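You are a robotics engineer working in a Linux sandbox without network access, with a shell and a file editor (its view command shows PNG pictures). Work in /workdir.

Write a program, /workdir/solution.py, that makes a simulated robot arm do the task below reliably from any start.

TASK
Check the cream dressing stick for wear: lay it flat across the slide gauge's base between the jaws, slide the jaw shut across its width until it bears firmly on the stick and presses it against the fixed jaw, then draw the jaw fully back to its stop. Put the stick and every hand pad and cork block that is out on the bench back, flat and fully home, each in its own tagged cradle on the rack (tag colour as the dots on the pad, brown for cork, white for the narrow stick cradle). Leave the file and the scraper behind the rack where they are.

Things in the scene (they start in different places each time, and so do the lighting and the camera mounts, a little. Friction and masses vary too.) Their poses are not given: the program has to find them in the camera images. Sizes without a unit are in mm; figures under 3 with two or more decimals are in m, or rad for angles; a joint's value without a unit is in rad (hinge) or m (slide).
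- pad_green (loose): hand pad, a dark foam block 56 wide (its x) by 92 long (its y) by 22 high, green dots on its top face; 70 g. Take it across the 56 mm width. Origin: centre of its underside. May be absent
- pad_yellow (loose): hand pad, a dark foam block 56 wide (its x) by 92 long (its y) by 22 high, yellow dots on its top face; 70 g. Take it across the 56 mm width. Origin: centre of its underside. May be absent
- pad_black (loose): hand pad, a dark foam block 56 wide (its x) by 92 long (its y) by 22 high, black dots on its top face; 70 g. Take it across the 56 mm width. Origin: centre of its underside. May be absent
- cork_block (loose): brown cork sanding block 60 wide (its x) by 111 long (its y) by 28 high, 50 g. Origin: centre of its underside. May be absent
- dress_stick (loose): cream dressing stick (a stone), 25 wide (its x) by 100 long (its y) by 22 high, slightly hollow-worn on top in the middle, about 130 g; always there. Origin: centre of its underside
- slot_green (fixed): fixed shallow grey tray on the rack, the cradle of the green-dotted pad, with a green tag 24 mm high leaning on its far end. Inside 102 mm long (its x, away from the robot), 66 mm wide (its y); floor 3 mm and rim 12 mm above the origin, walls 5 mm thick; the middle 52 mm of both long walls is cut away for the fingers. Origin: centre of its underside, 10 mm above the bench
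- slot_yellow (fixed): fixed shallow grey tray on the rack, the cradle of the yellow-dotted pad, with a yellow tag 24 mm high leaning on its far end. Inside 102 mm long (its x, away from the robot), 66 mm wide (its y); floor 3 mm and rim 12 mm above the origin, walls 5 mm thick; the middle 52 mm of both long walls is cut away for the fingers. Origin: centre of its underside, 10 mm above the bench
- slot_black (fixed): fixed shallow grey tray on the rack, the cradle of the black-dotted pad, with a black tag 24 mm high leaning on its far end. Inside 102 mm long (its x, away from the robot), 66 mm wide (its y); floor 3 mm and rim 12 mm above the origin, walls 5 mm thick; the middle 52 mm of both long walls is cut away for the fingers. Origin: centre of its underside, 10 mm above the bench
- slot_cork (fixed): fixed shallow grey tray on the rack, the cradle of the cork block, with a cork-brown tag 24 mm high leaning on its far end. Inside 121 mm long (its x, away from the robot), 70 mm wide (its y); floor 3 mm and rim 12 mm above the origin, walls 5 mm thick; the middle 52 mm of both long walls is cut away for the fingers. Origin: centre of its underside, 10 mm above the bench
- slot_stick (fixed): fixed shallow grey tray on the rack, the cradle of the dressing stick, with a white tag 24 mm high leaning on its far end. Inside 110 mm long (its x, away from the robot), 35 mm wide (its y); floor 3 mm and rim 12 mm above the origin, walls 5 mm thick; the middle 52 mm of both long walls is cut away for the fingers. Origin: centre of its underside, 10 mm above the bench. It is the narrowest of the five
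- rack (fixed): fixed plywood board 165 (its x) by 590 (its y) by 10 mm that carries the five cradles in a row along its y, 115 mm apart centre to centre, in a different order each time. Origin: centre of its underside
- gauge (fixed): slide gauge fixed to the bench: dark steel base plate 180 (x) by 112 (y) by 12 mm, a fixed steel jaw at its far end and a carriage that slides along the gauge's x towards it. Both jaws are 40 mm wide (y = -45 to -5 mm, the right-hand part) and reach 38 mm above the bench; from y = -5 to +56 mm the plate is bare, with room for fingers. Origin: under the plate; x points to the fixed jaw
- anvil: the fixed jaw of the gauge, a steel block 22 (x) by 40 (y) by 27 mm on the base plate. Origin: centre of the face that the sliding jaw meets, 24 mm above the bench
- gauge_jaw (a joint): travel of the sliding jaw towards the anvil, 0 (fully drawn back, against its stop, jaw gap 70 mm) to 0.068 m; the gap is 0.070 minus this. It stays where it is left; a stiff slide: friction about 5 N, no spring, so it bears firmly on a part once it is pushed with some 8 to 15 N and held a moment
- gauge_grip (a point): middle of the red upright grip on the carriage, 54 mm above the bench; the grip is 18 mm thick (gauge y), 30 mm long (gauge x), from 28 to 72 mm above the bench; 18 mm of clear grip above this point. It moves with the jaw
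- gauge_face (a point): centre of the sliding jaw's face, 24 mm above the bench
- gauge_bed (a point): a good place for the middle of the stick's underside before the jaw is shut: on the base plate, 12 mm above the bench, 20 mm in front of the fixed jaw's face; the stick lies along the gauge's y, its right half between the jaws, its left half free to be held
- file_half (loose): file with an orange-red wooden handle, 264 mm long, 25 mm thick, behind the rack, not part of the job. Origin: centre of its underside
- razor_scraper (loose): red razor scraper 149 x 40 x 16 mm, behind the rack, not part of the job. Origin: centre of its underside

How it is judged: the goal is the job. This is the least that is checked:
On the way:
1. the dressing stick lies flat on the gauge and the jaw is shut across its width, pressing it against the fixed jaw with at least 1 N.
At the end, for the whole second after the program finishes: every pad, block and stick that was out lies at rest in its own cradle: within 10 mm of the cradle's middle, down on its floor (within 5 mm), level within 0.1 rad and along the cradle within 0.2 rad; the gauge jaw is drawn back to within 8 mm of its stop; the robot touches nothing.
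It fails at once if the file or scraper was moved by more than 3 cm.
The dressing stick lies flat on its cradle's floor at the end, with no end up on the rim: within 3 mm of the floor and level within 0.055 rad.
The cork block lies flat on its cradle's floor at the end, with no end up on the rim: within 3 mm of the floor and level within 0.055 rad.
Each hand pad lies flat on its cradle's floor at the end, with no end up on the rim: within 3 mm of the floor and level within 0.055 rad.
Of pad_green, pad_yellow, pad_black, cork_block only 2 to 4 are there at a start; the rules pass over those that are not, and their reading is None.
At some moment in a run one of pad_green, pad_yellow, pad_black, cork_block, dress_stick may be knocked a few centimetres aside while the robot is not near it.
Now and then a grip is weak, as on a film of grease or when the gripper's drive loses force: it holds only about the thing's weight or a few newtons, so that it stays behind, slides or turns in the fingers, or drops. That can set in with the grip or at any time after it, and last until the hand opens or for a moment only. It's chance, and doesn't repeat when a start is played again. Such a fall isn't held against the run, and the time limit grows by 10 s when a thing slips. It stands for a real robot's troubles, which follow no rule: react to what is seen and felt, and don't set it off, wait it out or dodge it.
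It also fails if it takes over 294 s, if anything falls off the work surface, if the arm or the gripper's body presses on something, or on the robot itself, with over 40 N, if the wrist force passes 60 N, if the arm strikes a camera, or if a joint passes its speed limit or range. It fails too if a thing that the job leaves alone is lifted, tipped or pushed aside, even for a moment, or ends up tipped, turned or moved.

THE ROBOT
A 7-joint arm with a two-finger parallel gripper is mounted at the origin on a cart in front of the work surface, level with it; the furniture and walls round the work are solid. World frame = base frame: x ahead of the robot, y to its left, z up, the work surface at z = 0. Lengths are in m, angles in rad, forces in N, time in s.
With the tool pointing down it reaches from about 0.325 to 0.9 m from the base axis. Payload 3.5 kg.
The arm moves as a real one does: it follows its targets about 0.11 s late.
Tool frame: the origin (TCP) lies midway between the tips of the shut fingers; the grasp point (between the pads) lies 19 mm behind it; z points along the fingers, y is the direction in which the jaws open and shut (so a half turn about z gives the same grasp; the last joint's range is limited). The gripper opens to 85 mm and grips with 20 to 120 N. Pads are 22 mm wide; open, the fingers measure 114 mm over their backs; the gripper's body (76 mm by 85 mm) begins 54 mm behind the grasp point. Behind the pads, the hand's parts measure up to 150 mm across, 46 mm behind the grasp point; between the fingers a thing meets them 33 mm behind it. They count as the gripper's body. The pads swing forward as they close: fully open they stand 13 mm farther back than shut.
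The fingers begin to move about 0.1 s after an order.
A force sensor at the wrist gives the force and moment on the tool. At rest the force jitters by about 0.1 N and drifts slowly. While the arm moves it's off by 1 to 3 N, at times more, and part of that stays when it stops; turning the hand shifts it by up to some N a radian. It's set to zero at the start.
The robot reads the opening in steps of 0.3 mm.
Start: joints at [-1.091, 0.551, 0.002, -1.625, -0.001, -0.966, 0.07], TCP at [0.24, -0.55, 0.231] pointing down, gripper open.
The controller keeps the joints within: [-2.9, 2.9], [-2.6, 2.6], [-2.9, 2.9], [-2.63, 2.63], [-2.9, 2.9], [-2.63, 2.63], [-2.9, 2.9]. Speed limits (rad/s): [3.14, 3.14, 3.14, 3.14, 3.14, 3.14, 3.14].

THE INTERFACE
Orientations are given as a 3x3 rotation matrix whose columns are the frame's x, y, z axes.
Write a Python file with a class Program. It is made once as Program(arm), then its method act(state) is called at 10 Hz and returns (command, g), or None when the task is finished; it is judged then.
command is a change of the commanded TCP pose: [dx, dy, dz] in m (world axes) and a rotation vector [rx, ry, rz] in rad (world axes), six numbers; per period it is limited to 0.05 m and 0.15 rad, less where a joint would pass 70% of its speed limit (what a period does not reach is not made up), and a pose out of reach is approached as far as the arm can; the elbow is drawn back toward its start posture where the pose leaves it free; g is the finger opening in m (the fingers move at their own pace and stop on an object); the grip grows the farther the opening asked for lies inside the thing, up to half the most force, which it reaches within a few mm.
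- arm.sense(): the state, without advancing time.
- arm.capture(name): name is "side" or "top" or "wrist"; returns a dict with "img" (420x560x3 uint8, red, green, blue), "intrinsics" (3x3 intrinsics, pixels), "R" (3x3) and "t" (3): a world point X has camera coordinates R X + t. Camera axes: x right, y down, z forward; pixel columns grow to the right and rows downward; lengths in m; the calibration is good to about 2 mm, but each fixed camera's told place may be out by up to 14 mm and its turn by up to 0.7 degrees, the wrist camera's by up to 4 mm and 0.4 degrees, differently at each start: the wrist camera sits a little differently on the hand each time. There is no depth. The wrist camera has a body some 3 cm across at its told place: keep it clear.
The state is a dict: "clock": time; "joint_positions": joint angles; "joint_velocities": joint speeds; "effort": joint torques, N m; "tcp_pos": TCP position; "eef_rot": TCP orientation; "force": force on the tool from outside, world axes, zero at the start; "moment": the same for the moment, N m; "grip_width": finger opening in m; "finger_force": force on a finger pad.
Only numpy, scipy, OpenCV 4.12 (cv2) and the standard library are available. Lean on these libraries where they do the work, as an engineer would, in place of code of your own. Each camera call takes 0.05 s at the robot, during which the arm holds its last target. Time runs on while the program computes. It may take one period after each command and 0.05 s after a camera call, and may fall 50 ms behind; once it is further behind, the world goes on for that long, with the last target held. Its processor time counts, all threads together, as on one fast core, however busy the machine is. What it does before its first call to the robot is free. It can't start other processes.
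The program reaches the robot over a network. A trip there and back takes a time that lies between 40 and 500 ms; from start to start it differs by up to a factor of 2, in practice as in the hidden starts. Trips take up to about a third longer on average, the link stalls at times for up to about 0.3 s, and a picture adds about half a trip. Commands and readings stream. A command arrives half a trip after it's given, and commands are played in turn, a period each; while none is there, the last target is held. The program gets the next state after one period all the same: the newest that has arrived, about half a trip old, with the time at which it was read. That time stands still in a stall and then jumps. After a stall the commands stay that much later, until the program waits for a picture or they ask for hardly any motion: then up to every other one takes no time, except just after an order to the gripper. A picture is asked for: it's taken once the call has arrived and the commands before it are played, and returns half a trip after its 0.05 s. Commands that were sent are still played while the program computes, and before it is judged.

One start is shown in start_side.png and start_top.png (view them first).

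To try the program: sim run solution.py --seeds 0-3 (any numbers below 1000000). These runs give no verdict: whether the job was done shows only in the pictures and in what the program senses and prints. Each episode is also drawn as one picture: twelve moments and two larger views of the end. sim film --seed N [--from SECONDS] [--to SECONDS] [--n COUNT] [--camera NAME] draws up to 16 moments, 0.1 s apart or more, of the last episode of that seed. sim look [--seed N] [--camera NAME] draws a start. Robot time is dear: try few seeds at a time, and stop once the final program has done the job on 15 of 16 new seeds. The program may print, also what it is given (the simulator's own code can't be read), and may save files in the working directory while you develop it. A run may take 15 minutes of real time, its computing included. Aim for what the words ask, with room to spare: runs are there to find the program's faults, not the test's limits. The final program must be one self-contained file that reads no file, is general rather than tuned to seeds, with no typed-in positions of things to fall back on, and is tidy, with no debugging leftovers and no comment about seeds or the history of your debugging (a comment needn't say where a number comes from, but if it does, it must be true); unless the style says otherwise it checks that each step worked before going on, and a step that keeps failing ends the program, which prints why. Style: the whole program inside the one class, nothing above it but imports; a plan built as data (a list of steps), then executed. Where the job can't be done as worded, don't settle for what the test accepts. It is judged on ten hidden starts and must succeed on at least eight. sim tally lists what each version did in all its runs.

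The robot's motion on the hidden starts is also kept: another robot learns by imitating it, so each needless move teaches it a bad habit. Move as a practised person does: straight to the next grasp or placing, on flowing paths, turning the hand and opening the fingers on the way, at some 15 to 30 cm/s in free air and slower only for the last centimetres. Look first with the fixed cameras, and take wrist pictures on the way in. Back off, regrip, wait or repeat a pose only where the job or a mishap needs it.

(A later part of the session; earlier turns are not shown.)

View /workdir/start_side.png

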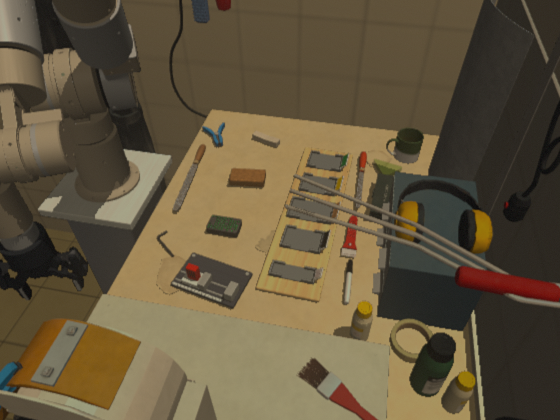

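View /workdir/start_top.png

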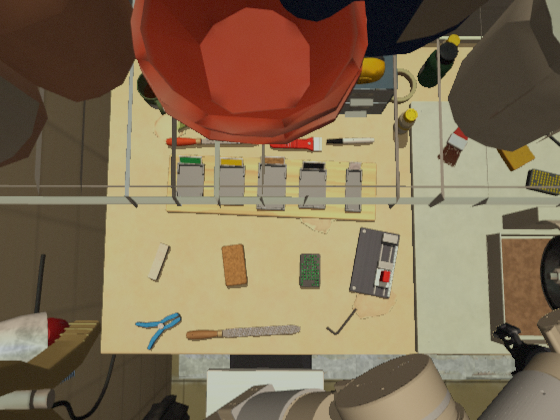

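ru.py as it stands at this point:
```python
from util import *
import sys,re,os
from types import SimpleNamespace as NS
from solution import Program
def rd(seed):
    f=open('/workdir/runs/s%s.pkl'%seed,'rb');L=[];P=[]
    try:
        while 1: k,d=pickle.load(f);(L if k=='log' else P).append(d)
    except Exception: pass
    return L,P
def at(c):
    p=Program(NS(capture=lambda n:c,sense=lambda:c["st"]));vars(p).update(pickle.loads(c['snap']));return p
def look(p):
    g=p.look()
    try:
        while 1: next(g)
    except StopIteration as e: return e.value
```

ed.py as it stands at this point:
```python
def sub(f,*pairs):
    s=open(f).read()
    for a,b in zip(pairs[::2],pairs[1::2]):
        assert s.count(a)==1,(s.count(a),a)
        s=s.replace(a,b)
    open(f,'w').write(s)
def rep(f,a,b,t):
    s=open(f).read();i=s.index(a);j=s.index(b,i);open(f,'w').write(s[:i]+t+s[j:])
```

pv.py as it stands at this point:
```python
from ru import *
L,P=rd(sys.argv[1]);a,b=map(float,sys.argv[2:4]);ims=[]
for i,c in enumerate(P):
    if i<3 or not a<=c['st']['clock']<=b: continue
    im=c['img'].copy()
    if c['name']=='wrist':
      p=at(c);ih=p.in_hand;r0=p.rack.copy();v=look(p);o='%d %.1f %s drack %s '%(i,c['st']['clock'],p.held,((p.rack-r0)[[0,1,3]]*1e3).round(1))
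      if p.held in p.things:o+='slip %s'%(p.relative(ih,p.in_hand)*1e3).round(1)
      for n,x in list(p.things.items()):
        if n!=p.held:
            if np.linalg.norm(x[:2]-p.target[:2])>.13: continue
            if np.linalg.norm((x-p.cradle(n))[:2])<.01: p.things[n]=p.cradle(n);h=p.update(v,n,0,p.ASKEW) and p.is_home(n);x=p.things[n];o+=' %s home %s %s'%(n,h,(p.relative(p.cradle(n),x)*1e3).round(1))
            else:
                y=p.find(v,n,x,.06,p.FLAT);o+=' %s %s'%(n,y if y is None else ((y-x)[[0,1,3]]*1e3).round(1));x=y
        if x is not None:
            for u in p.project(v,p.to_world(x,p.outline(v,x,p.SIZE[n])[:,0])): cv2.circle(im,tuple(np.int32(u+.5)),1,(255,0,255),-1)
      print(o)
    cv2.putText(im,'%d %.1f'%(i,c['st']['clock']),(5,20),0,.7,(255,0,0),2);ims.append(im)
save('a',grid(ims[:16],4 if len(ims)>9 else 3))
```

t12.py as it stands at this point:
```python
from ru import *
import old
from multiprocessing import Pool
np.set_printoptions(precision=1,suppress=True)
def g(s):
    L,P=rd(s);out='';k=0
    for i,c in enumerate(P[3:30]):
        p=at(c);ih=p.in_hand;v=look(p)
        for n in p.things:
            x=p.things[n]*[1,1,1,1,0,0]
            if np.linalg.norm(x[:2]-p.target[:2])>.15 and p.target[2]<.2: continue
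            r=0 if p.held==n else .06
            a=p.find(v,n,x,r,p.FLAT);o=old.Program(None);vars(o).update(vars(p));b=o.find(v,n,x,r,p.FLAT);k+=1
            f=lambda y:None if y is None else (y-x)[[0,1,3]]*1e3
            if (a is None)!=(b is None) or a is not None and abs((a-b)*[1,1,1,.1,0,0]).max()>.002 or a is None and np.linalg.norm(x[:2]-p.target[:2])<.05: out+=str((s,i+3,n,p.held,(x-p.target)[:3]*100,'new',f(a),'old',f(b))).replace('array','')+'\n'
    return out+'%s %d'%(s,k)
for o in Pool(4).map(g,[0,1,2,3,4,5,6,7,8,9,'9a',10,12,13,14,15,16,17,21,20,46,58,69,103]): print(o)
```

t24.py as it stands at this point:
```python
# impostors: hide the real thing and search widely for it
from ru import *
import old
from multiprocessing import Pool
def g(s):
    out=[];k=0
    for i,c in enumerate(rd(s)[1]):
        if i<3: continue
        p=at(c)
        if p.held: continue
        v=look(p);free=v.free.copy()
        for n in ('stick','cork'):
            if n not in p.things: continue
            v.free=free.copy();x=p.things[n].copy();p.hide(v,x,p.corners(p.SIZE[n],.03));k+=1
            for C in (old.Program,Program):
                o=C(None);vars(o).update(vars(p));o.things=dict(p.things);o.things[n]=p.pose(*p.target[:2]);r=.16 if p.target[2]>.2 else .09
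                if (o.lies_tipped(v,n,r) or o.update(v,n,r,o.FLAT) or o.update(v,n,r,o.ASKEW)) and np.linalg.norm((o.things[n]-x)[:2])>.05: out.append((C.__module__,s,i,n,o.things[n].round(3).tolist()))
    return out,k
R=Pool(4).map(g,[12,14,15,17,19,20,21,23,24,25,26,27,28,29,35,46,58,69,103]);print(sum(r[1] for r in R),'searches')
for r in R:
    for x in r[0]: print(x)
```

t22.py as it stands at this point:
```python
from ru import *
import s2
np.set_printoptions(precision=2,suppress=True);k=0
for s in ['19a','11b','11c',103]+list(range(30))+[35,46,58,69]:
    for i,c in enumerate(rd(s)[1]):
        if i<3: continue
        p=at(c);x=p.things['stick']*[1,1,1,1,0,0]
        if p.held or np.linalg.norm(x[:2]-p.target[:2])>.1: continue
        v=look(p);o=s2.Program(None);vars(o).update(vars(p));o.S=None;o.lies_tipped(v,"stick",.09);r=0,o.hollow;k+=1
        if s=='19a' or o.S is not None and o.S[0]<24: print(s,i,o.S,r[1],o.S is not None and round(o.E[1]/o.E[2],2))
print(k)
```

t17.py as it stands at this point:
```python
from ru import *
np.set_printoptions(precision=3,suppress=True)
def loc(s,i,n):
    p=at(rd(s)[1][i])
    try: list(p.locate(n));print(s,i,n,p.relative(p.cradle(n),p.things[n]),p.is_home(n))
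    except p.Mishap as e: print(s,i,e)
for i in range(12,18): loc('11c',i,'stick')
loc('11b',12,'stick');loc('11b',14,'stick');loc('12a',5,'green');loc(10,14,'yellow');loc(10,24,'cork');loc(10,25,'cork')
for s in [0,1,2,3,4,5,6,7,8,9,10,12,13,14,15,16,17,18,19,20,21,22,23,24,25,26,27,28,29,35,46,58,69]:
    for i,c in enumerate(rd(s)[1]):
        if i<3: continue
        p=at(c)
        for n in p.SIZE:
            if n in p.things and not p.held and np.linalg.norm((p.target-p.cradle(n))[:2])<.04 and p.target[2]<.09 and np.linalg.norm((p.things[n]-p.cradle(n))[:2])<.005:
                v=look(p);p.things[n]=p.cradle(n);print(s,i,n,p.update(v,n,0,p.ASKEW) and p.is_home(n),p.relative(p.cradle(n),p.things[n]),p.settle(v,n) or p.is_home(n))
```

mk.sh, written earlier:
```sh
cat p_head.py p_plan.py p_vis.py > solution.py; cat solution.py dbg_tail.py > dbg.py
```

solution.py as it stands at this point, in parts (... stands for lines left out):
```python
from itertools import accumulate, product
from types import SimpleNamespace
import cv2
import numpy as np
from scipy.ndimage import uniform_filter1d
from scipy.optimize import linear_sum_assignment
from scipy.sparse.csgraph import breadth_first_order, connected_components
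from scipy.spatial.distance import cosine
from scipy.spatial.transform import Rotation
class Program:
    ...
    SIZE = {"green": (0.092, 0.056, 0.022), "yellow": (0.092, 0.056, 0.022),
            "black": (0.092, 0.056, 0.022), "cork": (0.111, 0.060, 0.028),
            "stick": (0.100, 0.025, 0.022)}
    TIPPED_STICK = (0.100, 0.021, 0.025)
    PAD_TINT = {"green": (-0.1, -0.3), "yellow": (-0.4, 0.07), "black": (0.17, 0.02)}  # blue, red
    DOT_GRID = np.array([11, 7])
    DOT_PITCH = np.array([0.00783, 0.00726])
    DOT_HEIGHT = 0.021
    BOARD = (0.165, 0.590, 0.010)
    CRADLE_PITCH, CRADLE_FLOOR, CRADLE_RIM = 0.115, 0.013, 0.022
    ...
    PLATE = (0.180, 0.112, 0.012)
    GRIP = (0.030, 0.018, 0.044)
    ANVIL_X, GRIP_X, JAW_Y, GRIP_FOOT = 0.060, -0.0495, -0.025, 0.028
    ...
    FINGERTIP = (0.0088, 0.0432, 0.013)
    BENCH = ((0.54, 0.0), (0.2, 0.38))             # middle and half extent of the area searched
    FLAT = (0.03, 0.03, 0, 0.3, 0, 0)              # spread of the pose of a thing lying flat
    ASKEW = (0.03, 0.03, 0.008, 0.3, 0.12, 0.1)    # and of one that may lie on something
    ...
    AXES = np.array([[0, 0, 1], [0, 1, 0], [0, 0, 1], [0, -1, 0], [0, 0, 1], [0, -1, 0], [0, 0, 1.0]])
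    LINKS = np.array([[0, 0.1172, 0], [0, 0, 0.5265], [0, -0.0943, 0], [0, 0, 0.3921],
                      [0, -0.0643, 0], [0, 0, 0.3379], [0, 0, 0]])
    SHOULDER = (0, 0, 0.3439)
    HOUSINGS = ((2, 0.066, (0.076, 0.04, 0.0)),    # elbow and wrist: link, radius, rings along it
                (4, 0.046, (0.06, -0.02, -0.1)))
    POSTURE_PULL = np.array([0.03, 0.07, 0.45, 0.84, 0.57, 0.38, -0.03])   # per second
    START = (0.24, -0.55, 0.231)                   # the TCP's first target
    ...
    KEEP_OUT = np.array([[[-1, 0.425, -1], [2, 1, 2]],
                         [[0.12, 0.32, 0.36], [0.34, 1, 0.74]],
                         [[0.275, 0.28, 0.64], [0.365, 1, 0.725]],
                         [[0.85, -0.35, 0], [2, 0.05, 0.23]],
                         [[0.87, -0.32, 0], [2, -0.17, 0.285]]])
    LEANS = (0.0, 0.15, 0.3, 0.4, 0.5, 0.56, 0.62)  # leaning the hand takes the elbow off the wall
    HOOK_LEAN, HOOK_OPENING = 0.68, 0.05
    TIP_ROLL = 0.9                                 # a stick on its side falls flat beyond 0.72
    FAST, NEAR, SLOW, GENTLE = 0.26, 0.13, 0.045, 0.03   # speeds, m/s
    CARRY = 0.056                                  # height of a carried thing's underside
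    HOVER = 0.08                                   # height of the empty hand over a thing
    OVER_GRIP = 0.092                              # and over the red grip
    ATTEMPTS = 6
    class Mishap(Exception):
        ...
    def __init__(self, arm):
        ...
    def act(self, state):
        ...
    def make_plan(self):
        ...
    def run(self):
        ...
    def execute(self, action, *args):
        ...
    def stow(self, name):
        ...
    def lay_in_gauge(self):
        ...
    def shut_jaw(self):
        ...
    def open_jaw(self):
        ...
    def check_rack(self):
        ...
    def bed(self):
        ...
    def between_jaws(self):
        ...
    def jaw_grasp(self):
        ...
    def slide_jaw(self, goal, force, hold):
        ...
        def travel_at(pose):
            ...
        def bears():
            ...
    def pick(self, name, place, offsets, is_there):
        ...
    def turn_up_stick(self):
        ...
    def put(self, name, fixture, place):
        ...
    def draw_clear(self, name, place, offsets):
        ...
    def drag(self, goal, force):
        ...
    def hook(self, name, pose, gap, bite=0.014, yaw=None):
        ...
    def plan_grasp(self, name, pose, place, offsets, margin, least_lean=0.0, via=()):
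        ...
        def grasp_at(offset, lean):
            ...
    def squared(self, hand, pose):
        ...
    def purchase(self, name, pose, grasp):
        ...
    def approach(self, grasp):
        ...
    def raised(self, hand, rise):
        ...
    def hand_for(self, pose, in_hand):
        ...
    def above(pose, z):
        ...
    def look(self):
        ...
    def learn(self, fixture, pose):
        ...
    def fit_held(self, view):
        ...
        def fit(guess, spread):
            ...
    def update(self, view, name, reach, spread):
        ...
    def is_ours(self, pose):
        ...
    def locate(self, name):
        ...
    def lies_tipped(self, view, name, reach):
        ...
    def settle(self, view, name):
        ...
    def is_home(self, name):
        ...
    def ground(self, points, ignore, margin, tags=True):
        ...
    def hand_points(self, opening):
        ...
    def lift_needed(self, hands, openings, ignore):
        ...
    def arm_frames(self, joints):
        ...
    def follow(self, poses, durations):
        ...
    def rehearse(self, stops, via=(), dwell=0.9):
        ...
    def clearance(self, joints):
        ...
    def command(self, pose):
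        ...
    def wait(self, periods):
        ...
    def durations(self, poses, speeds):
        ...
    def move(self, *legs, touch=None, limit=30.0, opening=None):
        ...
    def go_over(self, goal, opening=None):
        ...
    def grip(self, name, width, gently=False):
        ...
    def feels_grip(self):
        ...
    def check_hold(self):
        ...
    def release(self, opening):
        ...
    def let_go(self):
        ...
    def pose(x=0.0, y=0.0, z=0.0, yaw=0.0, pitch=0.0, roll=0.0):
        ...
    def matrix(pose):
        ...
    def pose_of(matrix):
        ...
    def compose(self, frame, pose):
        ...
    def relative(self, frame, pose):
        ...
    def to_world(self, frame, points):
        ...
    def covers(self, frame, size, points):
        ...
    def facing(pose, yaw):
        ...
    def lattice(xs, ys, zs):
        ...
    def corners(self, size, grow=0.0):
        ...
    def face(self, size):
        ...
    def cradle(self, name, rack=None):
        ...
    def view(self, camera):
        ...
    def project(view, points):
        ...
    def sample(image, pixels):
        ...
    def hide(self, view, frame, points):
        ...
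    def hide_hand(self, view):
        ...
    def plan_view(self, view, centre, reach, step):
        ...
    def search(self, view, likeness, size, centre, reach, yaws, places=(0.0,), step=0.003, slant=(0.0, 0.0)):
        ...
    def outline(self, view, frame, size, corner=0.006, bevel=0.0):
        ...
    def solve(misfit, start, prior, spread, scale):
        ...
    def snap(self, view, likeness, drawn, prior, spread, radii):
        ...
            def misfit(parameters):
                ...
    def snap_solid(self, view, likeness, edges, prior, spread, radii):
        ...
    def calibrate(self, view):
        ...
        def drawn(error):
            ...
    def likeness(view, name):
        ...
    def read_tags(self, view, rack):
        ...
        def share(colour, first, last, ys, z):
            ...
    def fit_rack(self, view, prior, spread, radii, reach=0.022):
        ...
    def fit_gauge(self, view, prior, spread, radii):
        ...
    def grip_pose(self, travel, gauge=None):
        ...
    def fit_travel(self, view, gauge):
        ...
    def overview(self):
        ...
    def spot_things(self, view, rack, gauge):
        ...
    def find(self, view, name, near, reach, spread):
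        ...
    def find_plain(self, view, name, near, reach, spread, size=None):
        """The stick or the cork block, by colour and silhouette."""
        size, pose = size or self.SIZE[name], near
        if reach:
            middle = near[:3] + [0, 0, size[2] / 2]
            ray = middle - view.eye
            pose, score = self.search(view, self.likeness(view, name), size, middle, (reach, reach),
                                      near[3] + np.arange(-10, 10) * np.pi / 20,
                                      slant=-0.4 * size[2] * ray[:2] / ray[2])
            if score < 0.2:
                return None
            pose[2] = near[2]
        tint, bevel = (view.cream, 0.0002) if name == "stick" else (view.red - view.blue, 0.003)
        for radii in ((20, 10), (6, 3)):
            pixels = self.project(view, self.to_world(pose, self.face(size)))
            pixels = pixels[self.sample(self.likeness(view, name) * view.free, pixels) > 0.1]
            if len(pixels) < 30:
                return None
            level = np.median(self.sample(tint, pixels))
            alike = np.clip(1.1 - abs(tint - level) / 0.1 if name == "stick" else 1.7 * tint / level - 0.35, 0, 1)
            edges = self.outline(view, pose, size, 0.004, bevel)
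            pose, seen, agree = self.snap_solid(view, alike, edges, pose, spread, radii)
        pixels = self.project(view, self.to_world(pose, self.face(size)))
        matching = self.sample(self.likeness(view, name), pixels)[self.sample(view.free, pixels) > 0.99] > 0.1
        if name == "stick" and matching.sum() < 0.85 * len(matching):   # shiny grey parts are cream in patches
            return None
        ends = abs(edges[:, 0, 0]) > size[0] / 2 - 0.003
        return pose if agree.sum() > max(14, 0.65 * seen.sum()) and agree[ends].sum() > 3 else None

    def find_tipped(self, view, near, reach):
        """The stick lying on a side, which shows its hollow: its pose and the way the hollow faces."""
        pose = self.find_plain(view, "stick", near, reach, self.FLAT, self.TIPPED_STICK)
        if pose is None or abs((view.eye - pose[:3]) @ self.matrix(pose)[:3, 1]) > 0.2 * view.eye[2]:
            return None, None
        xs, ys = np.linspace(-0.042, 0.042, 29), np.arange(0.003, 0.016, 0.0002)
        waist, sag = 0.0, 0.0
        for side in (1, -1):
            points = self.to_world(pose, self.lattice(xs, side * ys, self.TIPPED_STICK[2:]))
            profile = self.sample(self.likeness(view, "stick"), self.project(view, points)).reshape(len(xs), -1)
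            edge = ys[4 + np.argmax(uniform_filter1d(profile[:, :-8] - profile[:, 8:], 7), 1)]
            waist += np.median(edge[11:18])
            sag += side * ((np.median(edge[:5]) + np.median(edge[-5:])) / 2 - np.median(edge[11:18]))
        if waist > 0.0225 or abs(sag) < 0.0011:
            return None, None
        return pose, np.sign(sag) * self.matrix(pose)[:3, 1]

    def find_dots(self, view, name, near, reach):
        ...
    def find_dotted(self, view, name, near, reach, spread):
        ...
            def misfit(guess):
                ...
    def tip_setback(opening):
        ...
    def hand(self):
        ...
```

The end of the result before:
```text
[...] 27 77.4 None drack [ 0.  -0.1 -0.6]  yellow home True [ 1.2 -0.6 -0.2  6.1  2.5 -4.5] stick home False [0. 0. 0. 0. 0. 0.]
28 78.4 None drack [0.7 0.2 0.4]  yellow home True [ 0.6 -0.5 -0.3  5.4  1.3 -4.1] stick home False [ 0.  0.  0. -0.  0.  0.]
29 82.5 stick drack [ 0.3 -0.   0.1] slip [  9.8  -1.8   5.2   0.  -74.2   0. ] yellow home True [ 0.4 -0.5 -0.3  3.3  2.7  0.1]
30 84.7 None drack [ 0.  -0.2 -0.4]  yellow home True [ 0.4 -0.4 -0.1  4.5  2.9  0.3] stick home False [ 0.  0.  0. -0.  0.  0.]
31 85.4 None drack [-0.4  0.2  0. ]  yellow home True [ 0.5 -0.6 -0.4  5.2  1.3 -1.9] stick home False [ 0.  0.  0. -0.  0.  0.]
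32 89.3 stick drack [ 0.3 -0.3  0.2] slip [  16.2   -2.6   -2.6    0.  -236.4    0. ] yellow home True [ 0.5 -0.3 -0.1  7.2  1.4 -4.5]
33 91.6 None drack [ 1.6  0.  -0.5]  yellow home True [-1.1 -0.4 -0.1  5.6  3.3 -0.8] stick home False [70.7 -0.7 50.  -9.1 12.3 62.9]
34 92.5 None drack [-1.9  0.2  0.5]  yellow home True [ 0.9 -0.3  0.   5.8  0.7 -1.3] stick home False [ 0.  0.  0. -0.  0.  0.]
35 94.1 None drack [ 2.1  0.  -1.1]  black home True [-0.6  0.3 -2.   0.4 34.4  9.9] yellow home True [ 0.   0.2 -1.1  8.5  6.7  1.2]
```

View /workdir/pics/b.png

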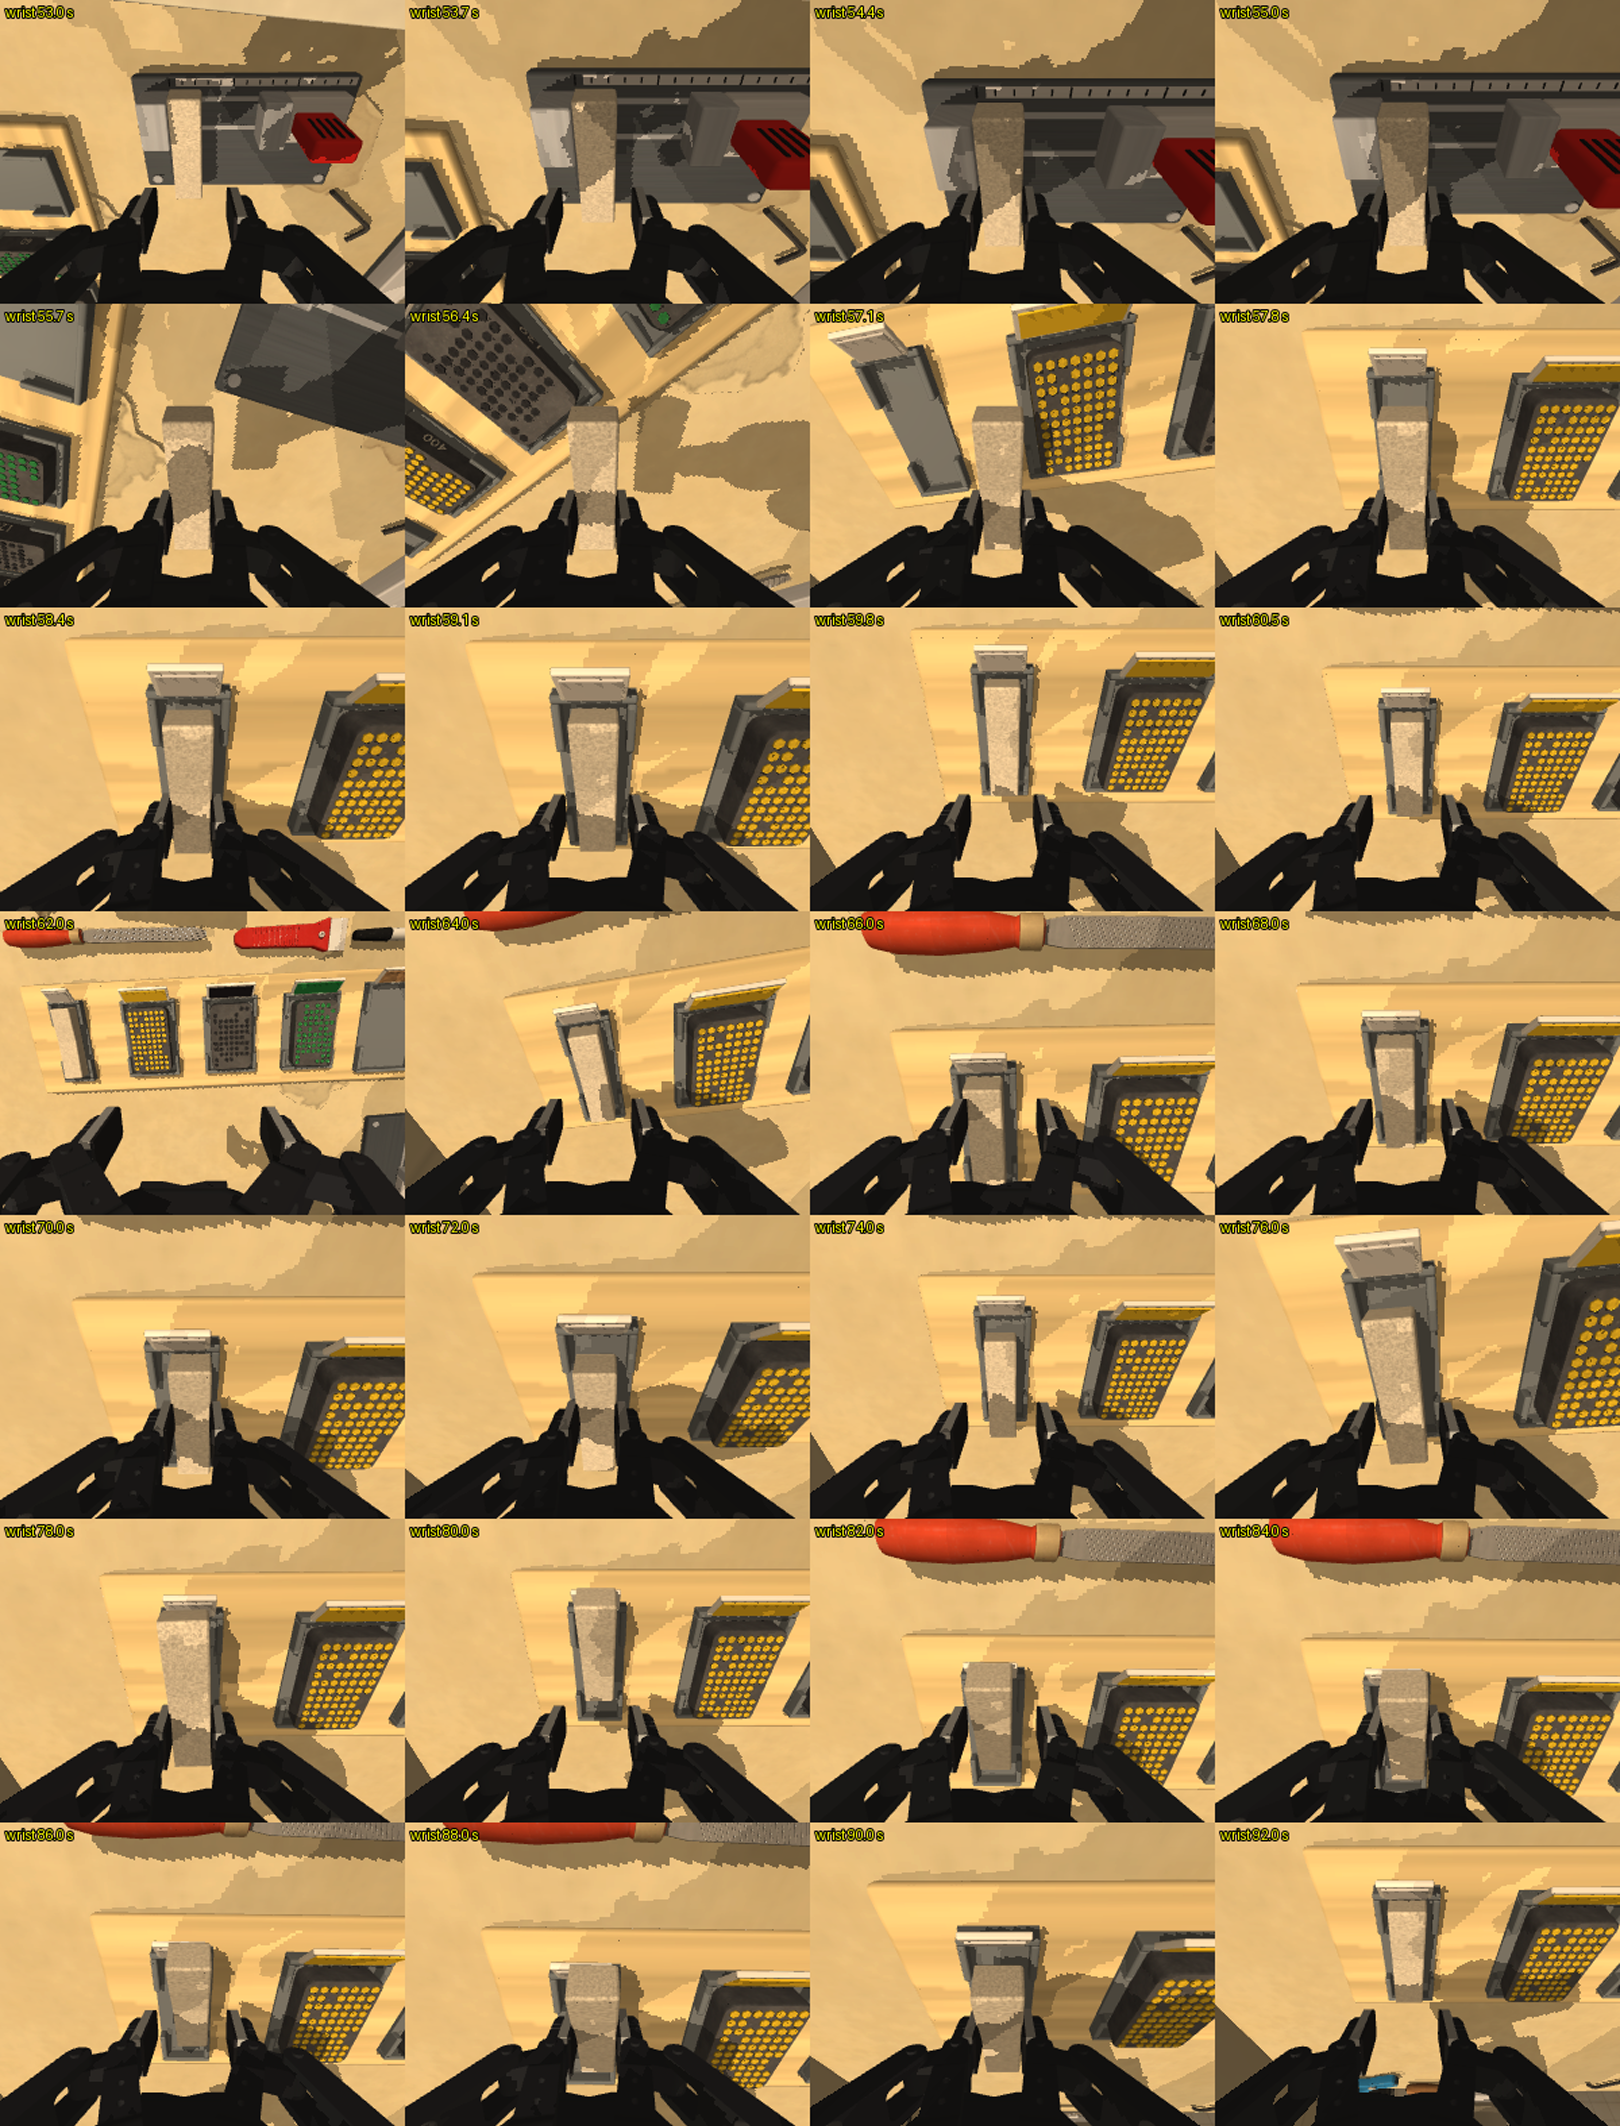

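```bash
cd /workdir && export OMP_NUM_THREADS=1; cp runs/s301.pkl runs/s301a.pkl; cat > t26.py <<'E'
from ru import *
np.set_printoptions(precision=3,suppress=True)
g=lambda a:np.uint8(np.clip(a,0,1)*255)[...,None].repeat(3,2);ims=[]
for s,i in (('301a',18),('301a',19),('301a',20),(19,14)):
    c=rd(s)[1][i];p=at(c);v=look(p);E=[];o=p.snap_solid
    p.snap_solid=lambda v,l,e,*a:(E.append(l),o(v,l,e,*a))[1];p.find(v,'stick',p.things['stick'] if p.held else p.cradle('stick'),0,p.FLAT)
    ims+=[cv2.resize(a[40:360,200:360],None,fx=2,fy=2) for a in (c['img'],g(v.blue*3),g(E[0]))]
save('a',grid(ims,6))
for s in ['301a',0,1,2,3,4,5,6,7,8,9,12,14,15,17,19,20,21,23,24,25,26,27,28,29,35,46,58,69,103]:
    for i,c in enumerate(rd(s)[1]):
        if i<3: continue
        p=at(c);x=p.cradle('stick')
        if not p.held and np.linalg.norm((p.target-x)[:2])<.04 and p.target[2]<.09:
            v=look(p);f=lambda P:np.median(p.sample(v.blue,p.project(v,p.to_world(x,P))))
            print(s,'%.3f %.3f'%(f(p.face(p.SIZE['stick'])),f(p.lattice(np.linspace(-.04,.04,20),[-.02,.02],[0]))),end=' | ');break
E
python3 t26.py
```

View /workdir/pics/a.png

```text
301a 0.118 0.144 | 0 0.136 0.280 | 1 0.126 0.213 | 2 0.125 0.257 | 3 0.116 0.269 | 4 0.123 0.259 | 5 0.176 0.248 | 6 0.136 0.297 | 7 0.140 0.262 | 8 0.128 0.283 | 9 0.126 0.222 | 12 0.131 0.248 | 14 0.120 0.242 | 15 0.127 0.245 | 17 0.136 0.257 | 19 0.136 0.259 | 20 0.122 0.224 | 21 0.133 0.248 | 23 0.126 0.265 | 24 0.084 0.264 | 25 0.128 0.173 | 26 0.137 0.293 | 27 0.134 0.289 | 28 0.132 0.261 | 29 0.135 0.271 | 35 0.134 0.268 | 46 0.133 0.231 | 58 0.129 0.264 | 69 0.128 0.243 | 103 0.125 0.226 |
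```

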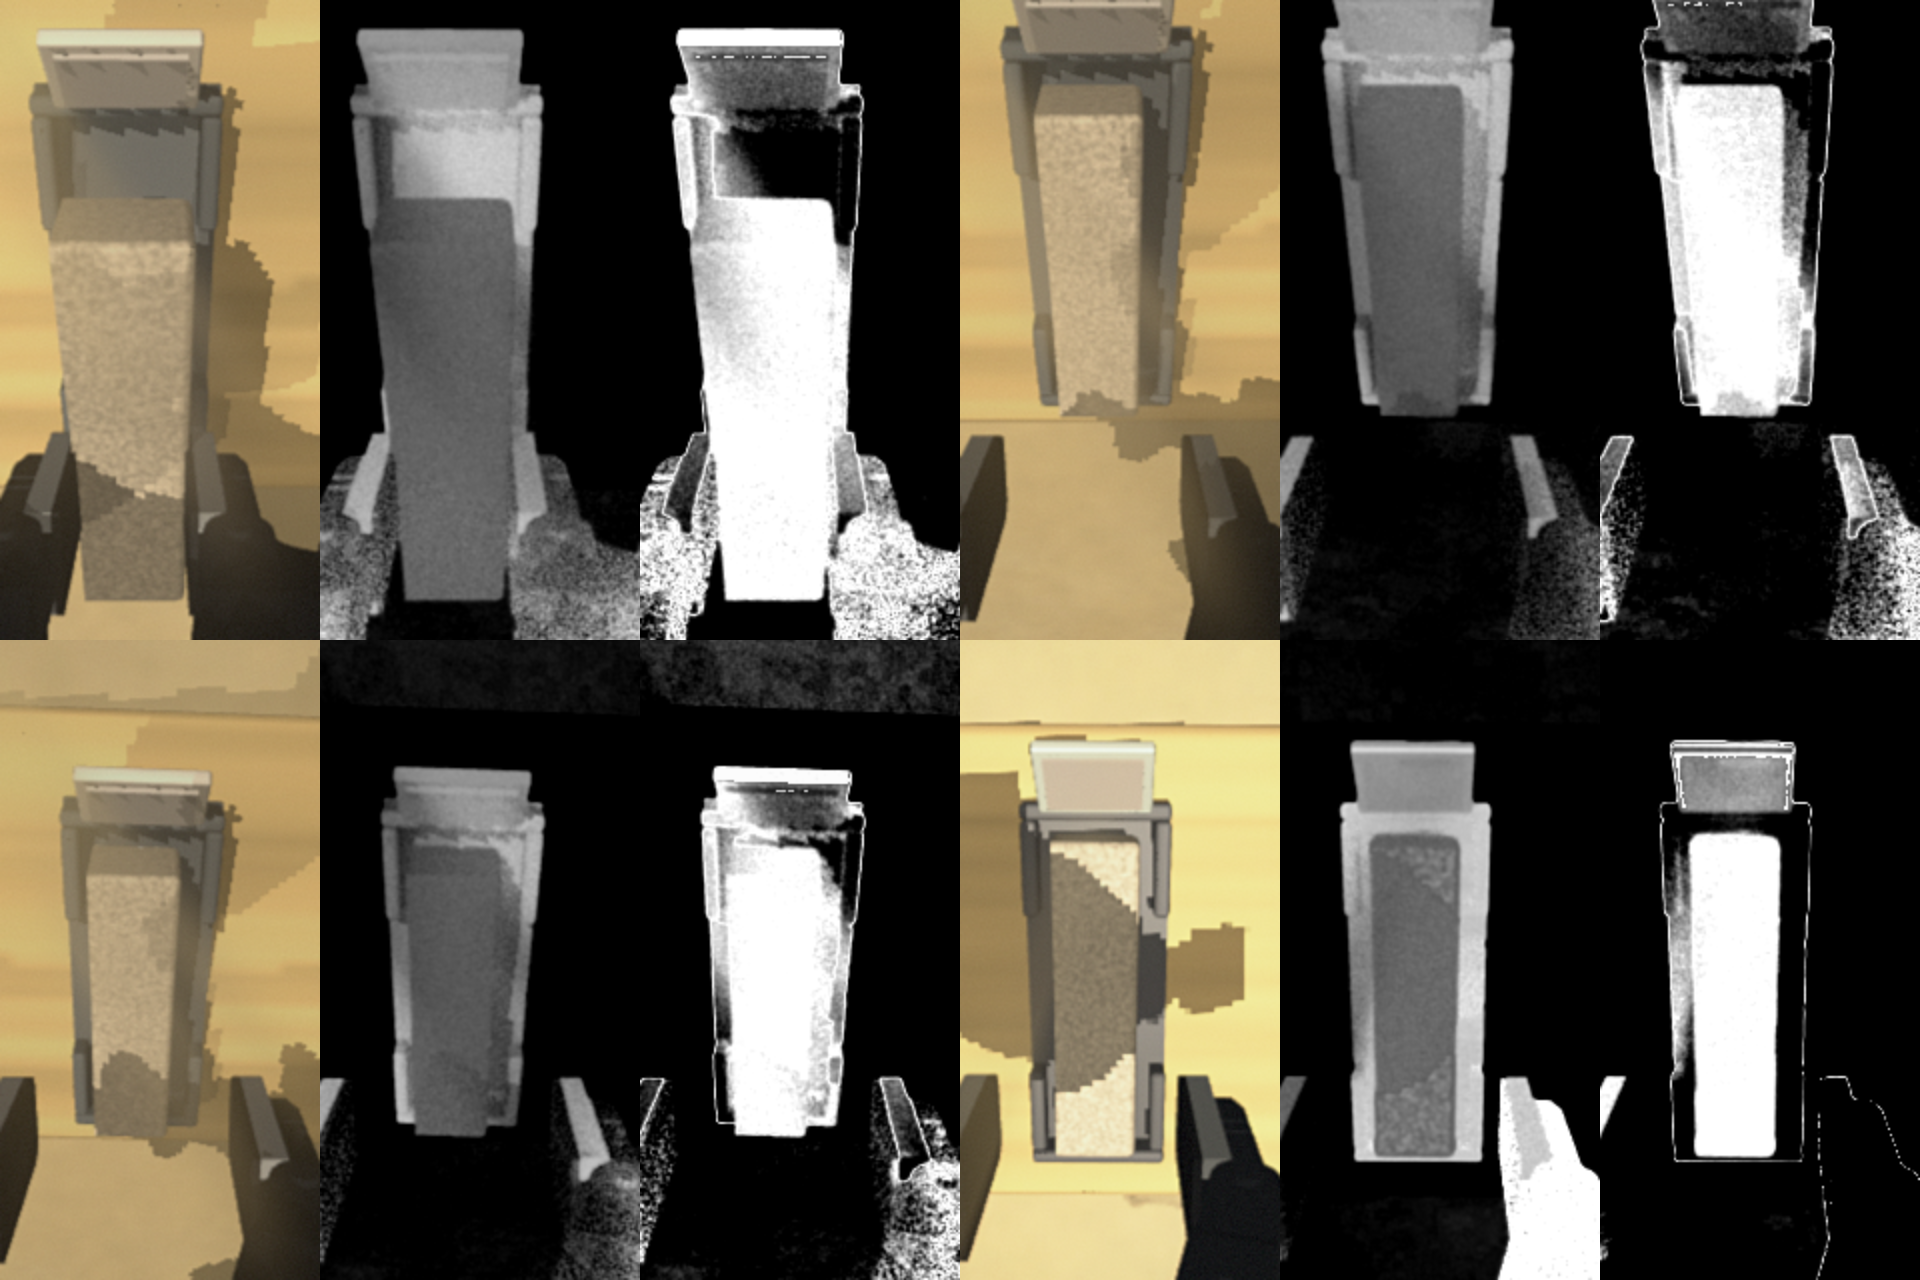

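```bash
cd /workdir && export OMP_NUM_THREADS=1; cp solution.py old.py; cat > e22.py <<'E'
from ed import *
rep('p_vis.py','''        tint, bevel = (view.cream''','''    def find_tipped''','''        fits = [self.fit_plain(view, name, size, pose, spread, 0.0)]
        if name == "stick" and fits[0][1] < 0.92:   # a smeared lens washes out the grey round it
            fits.append(self.fit_plain(view, name, size, pose, spread, 1.3))
        pose, agreement = max(fits, key=lambda fit: fit[1])
        return pose if agreement > 0.65 else None

    def fit_plain(self, view, name, size, pose, spread, shun_dark):
        """Fit a silhouette from a nearby pose; returns the pose and the share of it that agrees."""
        likeness = self.likeness(view, name)
        tint, bevel = (view.cream, 0.0002) if name == "stick" else (view.red - view.blue, 0.003)
        for radii in ((20, 10), (6, 3)):
            pixels = self.project(view, self.to_world(pose, self.face(size)))
            pixels = pixels[self.sample(likeness * view.free, pixels) > 0.1]
            if len(pixels) < 30:
                return pose, 0.0
            level, light = (np.median(self.sample(channel, pixels)) for channel in (tint, view.light))
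            alike = np.clip(1.1 - abs(tint - level) / 0.1 if name == "stick" else 1.7 * tint / level - 0.35, 0, 1)
            alike *= np.clip(1.1 + shun_dark * (view.light - light), 0.3, 1)
            edges = self.outline(view, pose, size, 0.004, bevel)
            pose, seen, agree = self.snap_solid(view, alike, edges, pose, spread, radii)
        pixels = self.project(view, self.to_world(pose, self.face(size)))
        matching = self.sample(likeness, pixels)[self.sample(view.free, pixels) > 0.99] > 0.1
        patchy = name == "stick" and matching.sum() < 0.85 * len(matching)   # as shiny grey parts are
        ends = abs(edges[:, 0, 0]) > size[0] / 2 - 0.003
        if patchy or agree.sum() < 15 or agree[ends].sum() < 4:
            return pose, 0.0
        return pose, agree.sum() / seen.sum()

''')
E
python3 e22.py; sh mk.sh; awk 'length>120' solution.py; python3 pv.py 301a 50 110 | sed -E 's/(yellow|black) home True \[[^]]*\]//g'; python3 t12.py | grep new | grep -v "None, 'old', None"; python3 t24.py | grep -v "'old'"; python3 t22.py | grep -v None; sed -i "s/;loc(10,14.*//" t17.py; python3 t17.py | grep -E "False|^11"
```

View /workdir/pics/a.png

```text
17 52.8 None drack [-0.3 -0.8 -0.6]  stick [6.1 0.2 8. ]
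18 57.4 stick drack [-3.4  2.1 -0.7] slip [-1.5 -0.1  0.   0.   0.   0. ] 
19 59.8 None drack [ 1.   0.1 -1.1]   stick home False [   9.5    2.5   19.7   16.4 -259.7   36. ]
20 60.6 None drack [-1.7  0.2  0.5]   stick home True [   3.     1.8    6.     9.2 -107.8   -9.1]
21 62.2 None drack [ 2.   0.  -0.5]   
22 63.8 None drack [-2.2  0.   0.9]   stick home True [ -3.1   1.7  -2.8   3.4  -5.7 -31. ]
23 67.7 stick drack [ 0.6 -0.2  0.3] slip [  -1.5   -1.4    1.5    0.  -127.7    0. ] 
24 69.8 None drack [-0.4 -0.  -0.2]   stick home False [   9.4    2.1   26.4  -19.8 -164.5   22.5]
25 70.7 None drack [ 0.   0.2 -0.1]   stick home False [ -8.5   2.4   5.2 -49.6  53.  -10.9]
26 75.2 stick drack [-0.8 -0.2  0.3] slip [0. 0. 0. 0. 0. 0.] 
27 77.4 None drack [ 0.  -0.1 -0.6]   stick home False [0. 0. 0. 0. 0. 0.]
28 78.4 None drack [0.7 0.2 0.4]   stick home False [ 0.  0.  0. -0.  0.  0.]
29 82.5 stick drack [ 0.3 -0.   0.1] slip [  9.8  -1.8   5.2   0.  -74.2   0. ] 
30 84.7 None drack [ 0.  -0.2 -0.4]   stick home False [   7.6    2.6   22.7   10.7 -171.8   37.3]
31 85.4 None drack [-0.4  0.2  0. ]   stick home False [-3.8  2.3  4.9 -5.3 53.9 -1.6]
32 89.3 stick drack [ 0.3 -0.3  0.2] slip [  16.2   -2.6   -2.6    0.  -236.4    0. ] 
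33 91.6 None drack [ 1.6  0.  -0.5]   stick home False [  11.5    3.2   13.1   -3.7 -182.1  -23.2]
34 92.5 None drack [-1.9  0.2  0.5]   stick home True [  2.1   3.5  -1.5 -18.1 -52.6  19.1]
35 94.1 None drack [ 2.1  0.  -1.1]   
36 95.7 None drack [-2.3 -0.   0.6]   stick home True [  1.    3.8  -2.7 -20.3 -36.7  34.9]
37 99.9 stick drack [ 0.1 -0.3  0.5] slip [0. 0. 0. 0. 0. 0.] 
38 102.2 None drack [ 0.  -0.  -0.2]   stick home False [ 0.  0.  0. -0.  0.  0.]
497 searches
19a 18 [18.6  1.9] [0.26 0.97 0.  ] -0.04
19a 19 [18.8  1.4] [0.26 0.97 0.  ] 0.04
19a 20 [18.2  1.6] [0.26 0.97 0.  ] -0.03
19a 22 [19.2  2. ] [0.05 1.   0.  ] -0.03
19a 23 [20.   1.8] [0.05 1.   0.  ] -0.08
19a 25 [18.8  1.8] [0.05 1.   0.  ] -0.03
19a 26 [19.8  2. ] [0.05 1.   0.  ] -0.08
19a 28 [18.8  2.6] [0.05 1.   0.  ] -0.04
19a 29 [18.8  2.1] [0.05 1.   0.  ] -0.03
19a 31 [19.2  2.5] [0.05 1.   0.  ] -0.03
19a 32 [18.8  1.9] [0.05 1.   0.  ] -0.04
19a 34 [18.8  2. ] [0.06 1.   0.  ] -0.03
13 4 [19.2  2.3] [ 1. -0.  0.] -0.01
16 7 [19.4  1.7] [ 1. -0.  0.] -0.02
22 7 [18.8  2.1] [1. 0. 0.] -0.02
223
11c 12 stick [-0.001 -0.002  0.009 -0.056  0.     0.   ] False
11c 13 stick [ 0.     0.003  0.009 -0.044  0.     0.   ] False
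11c 14 stick [ 0.     0.003  0.009 -0.041  0.     0.   ] False
11c 15 stick [ 0.     0.003  0.009 -0.043  0.     0.   ] False
11c 16 stick [-0.002  0.002  0.    -0.025  0.     0.   ] True
11c 17 stick [-0.001  0.001  0.    -0.025  0.     0.   ] True
11b 12 stick [-0.001 -0.003  0.009 -0.062  0.     0.   ] False
11b 14 stick [-0.004 -0.004 -0.002  0.009 -0.023 -0.008] True
12a 5 green [-0.068 -0.115  0.002  0.048 -0.45  -0.012] False
2 18 yellow False [ 0.004 -0.001  0.008  0.178  0.003 -0.011] False
2 19 yellow False [ 0.002 -0.001  0.008  0.177  0.006 -0.015] False
3 14 cork False [ 0.002 -0.002  0.01   0.171  0.007  0.002] False
3 15 cork False [ 0.001 -0.002  0.01   0.174  0.013 -0.003] False
```

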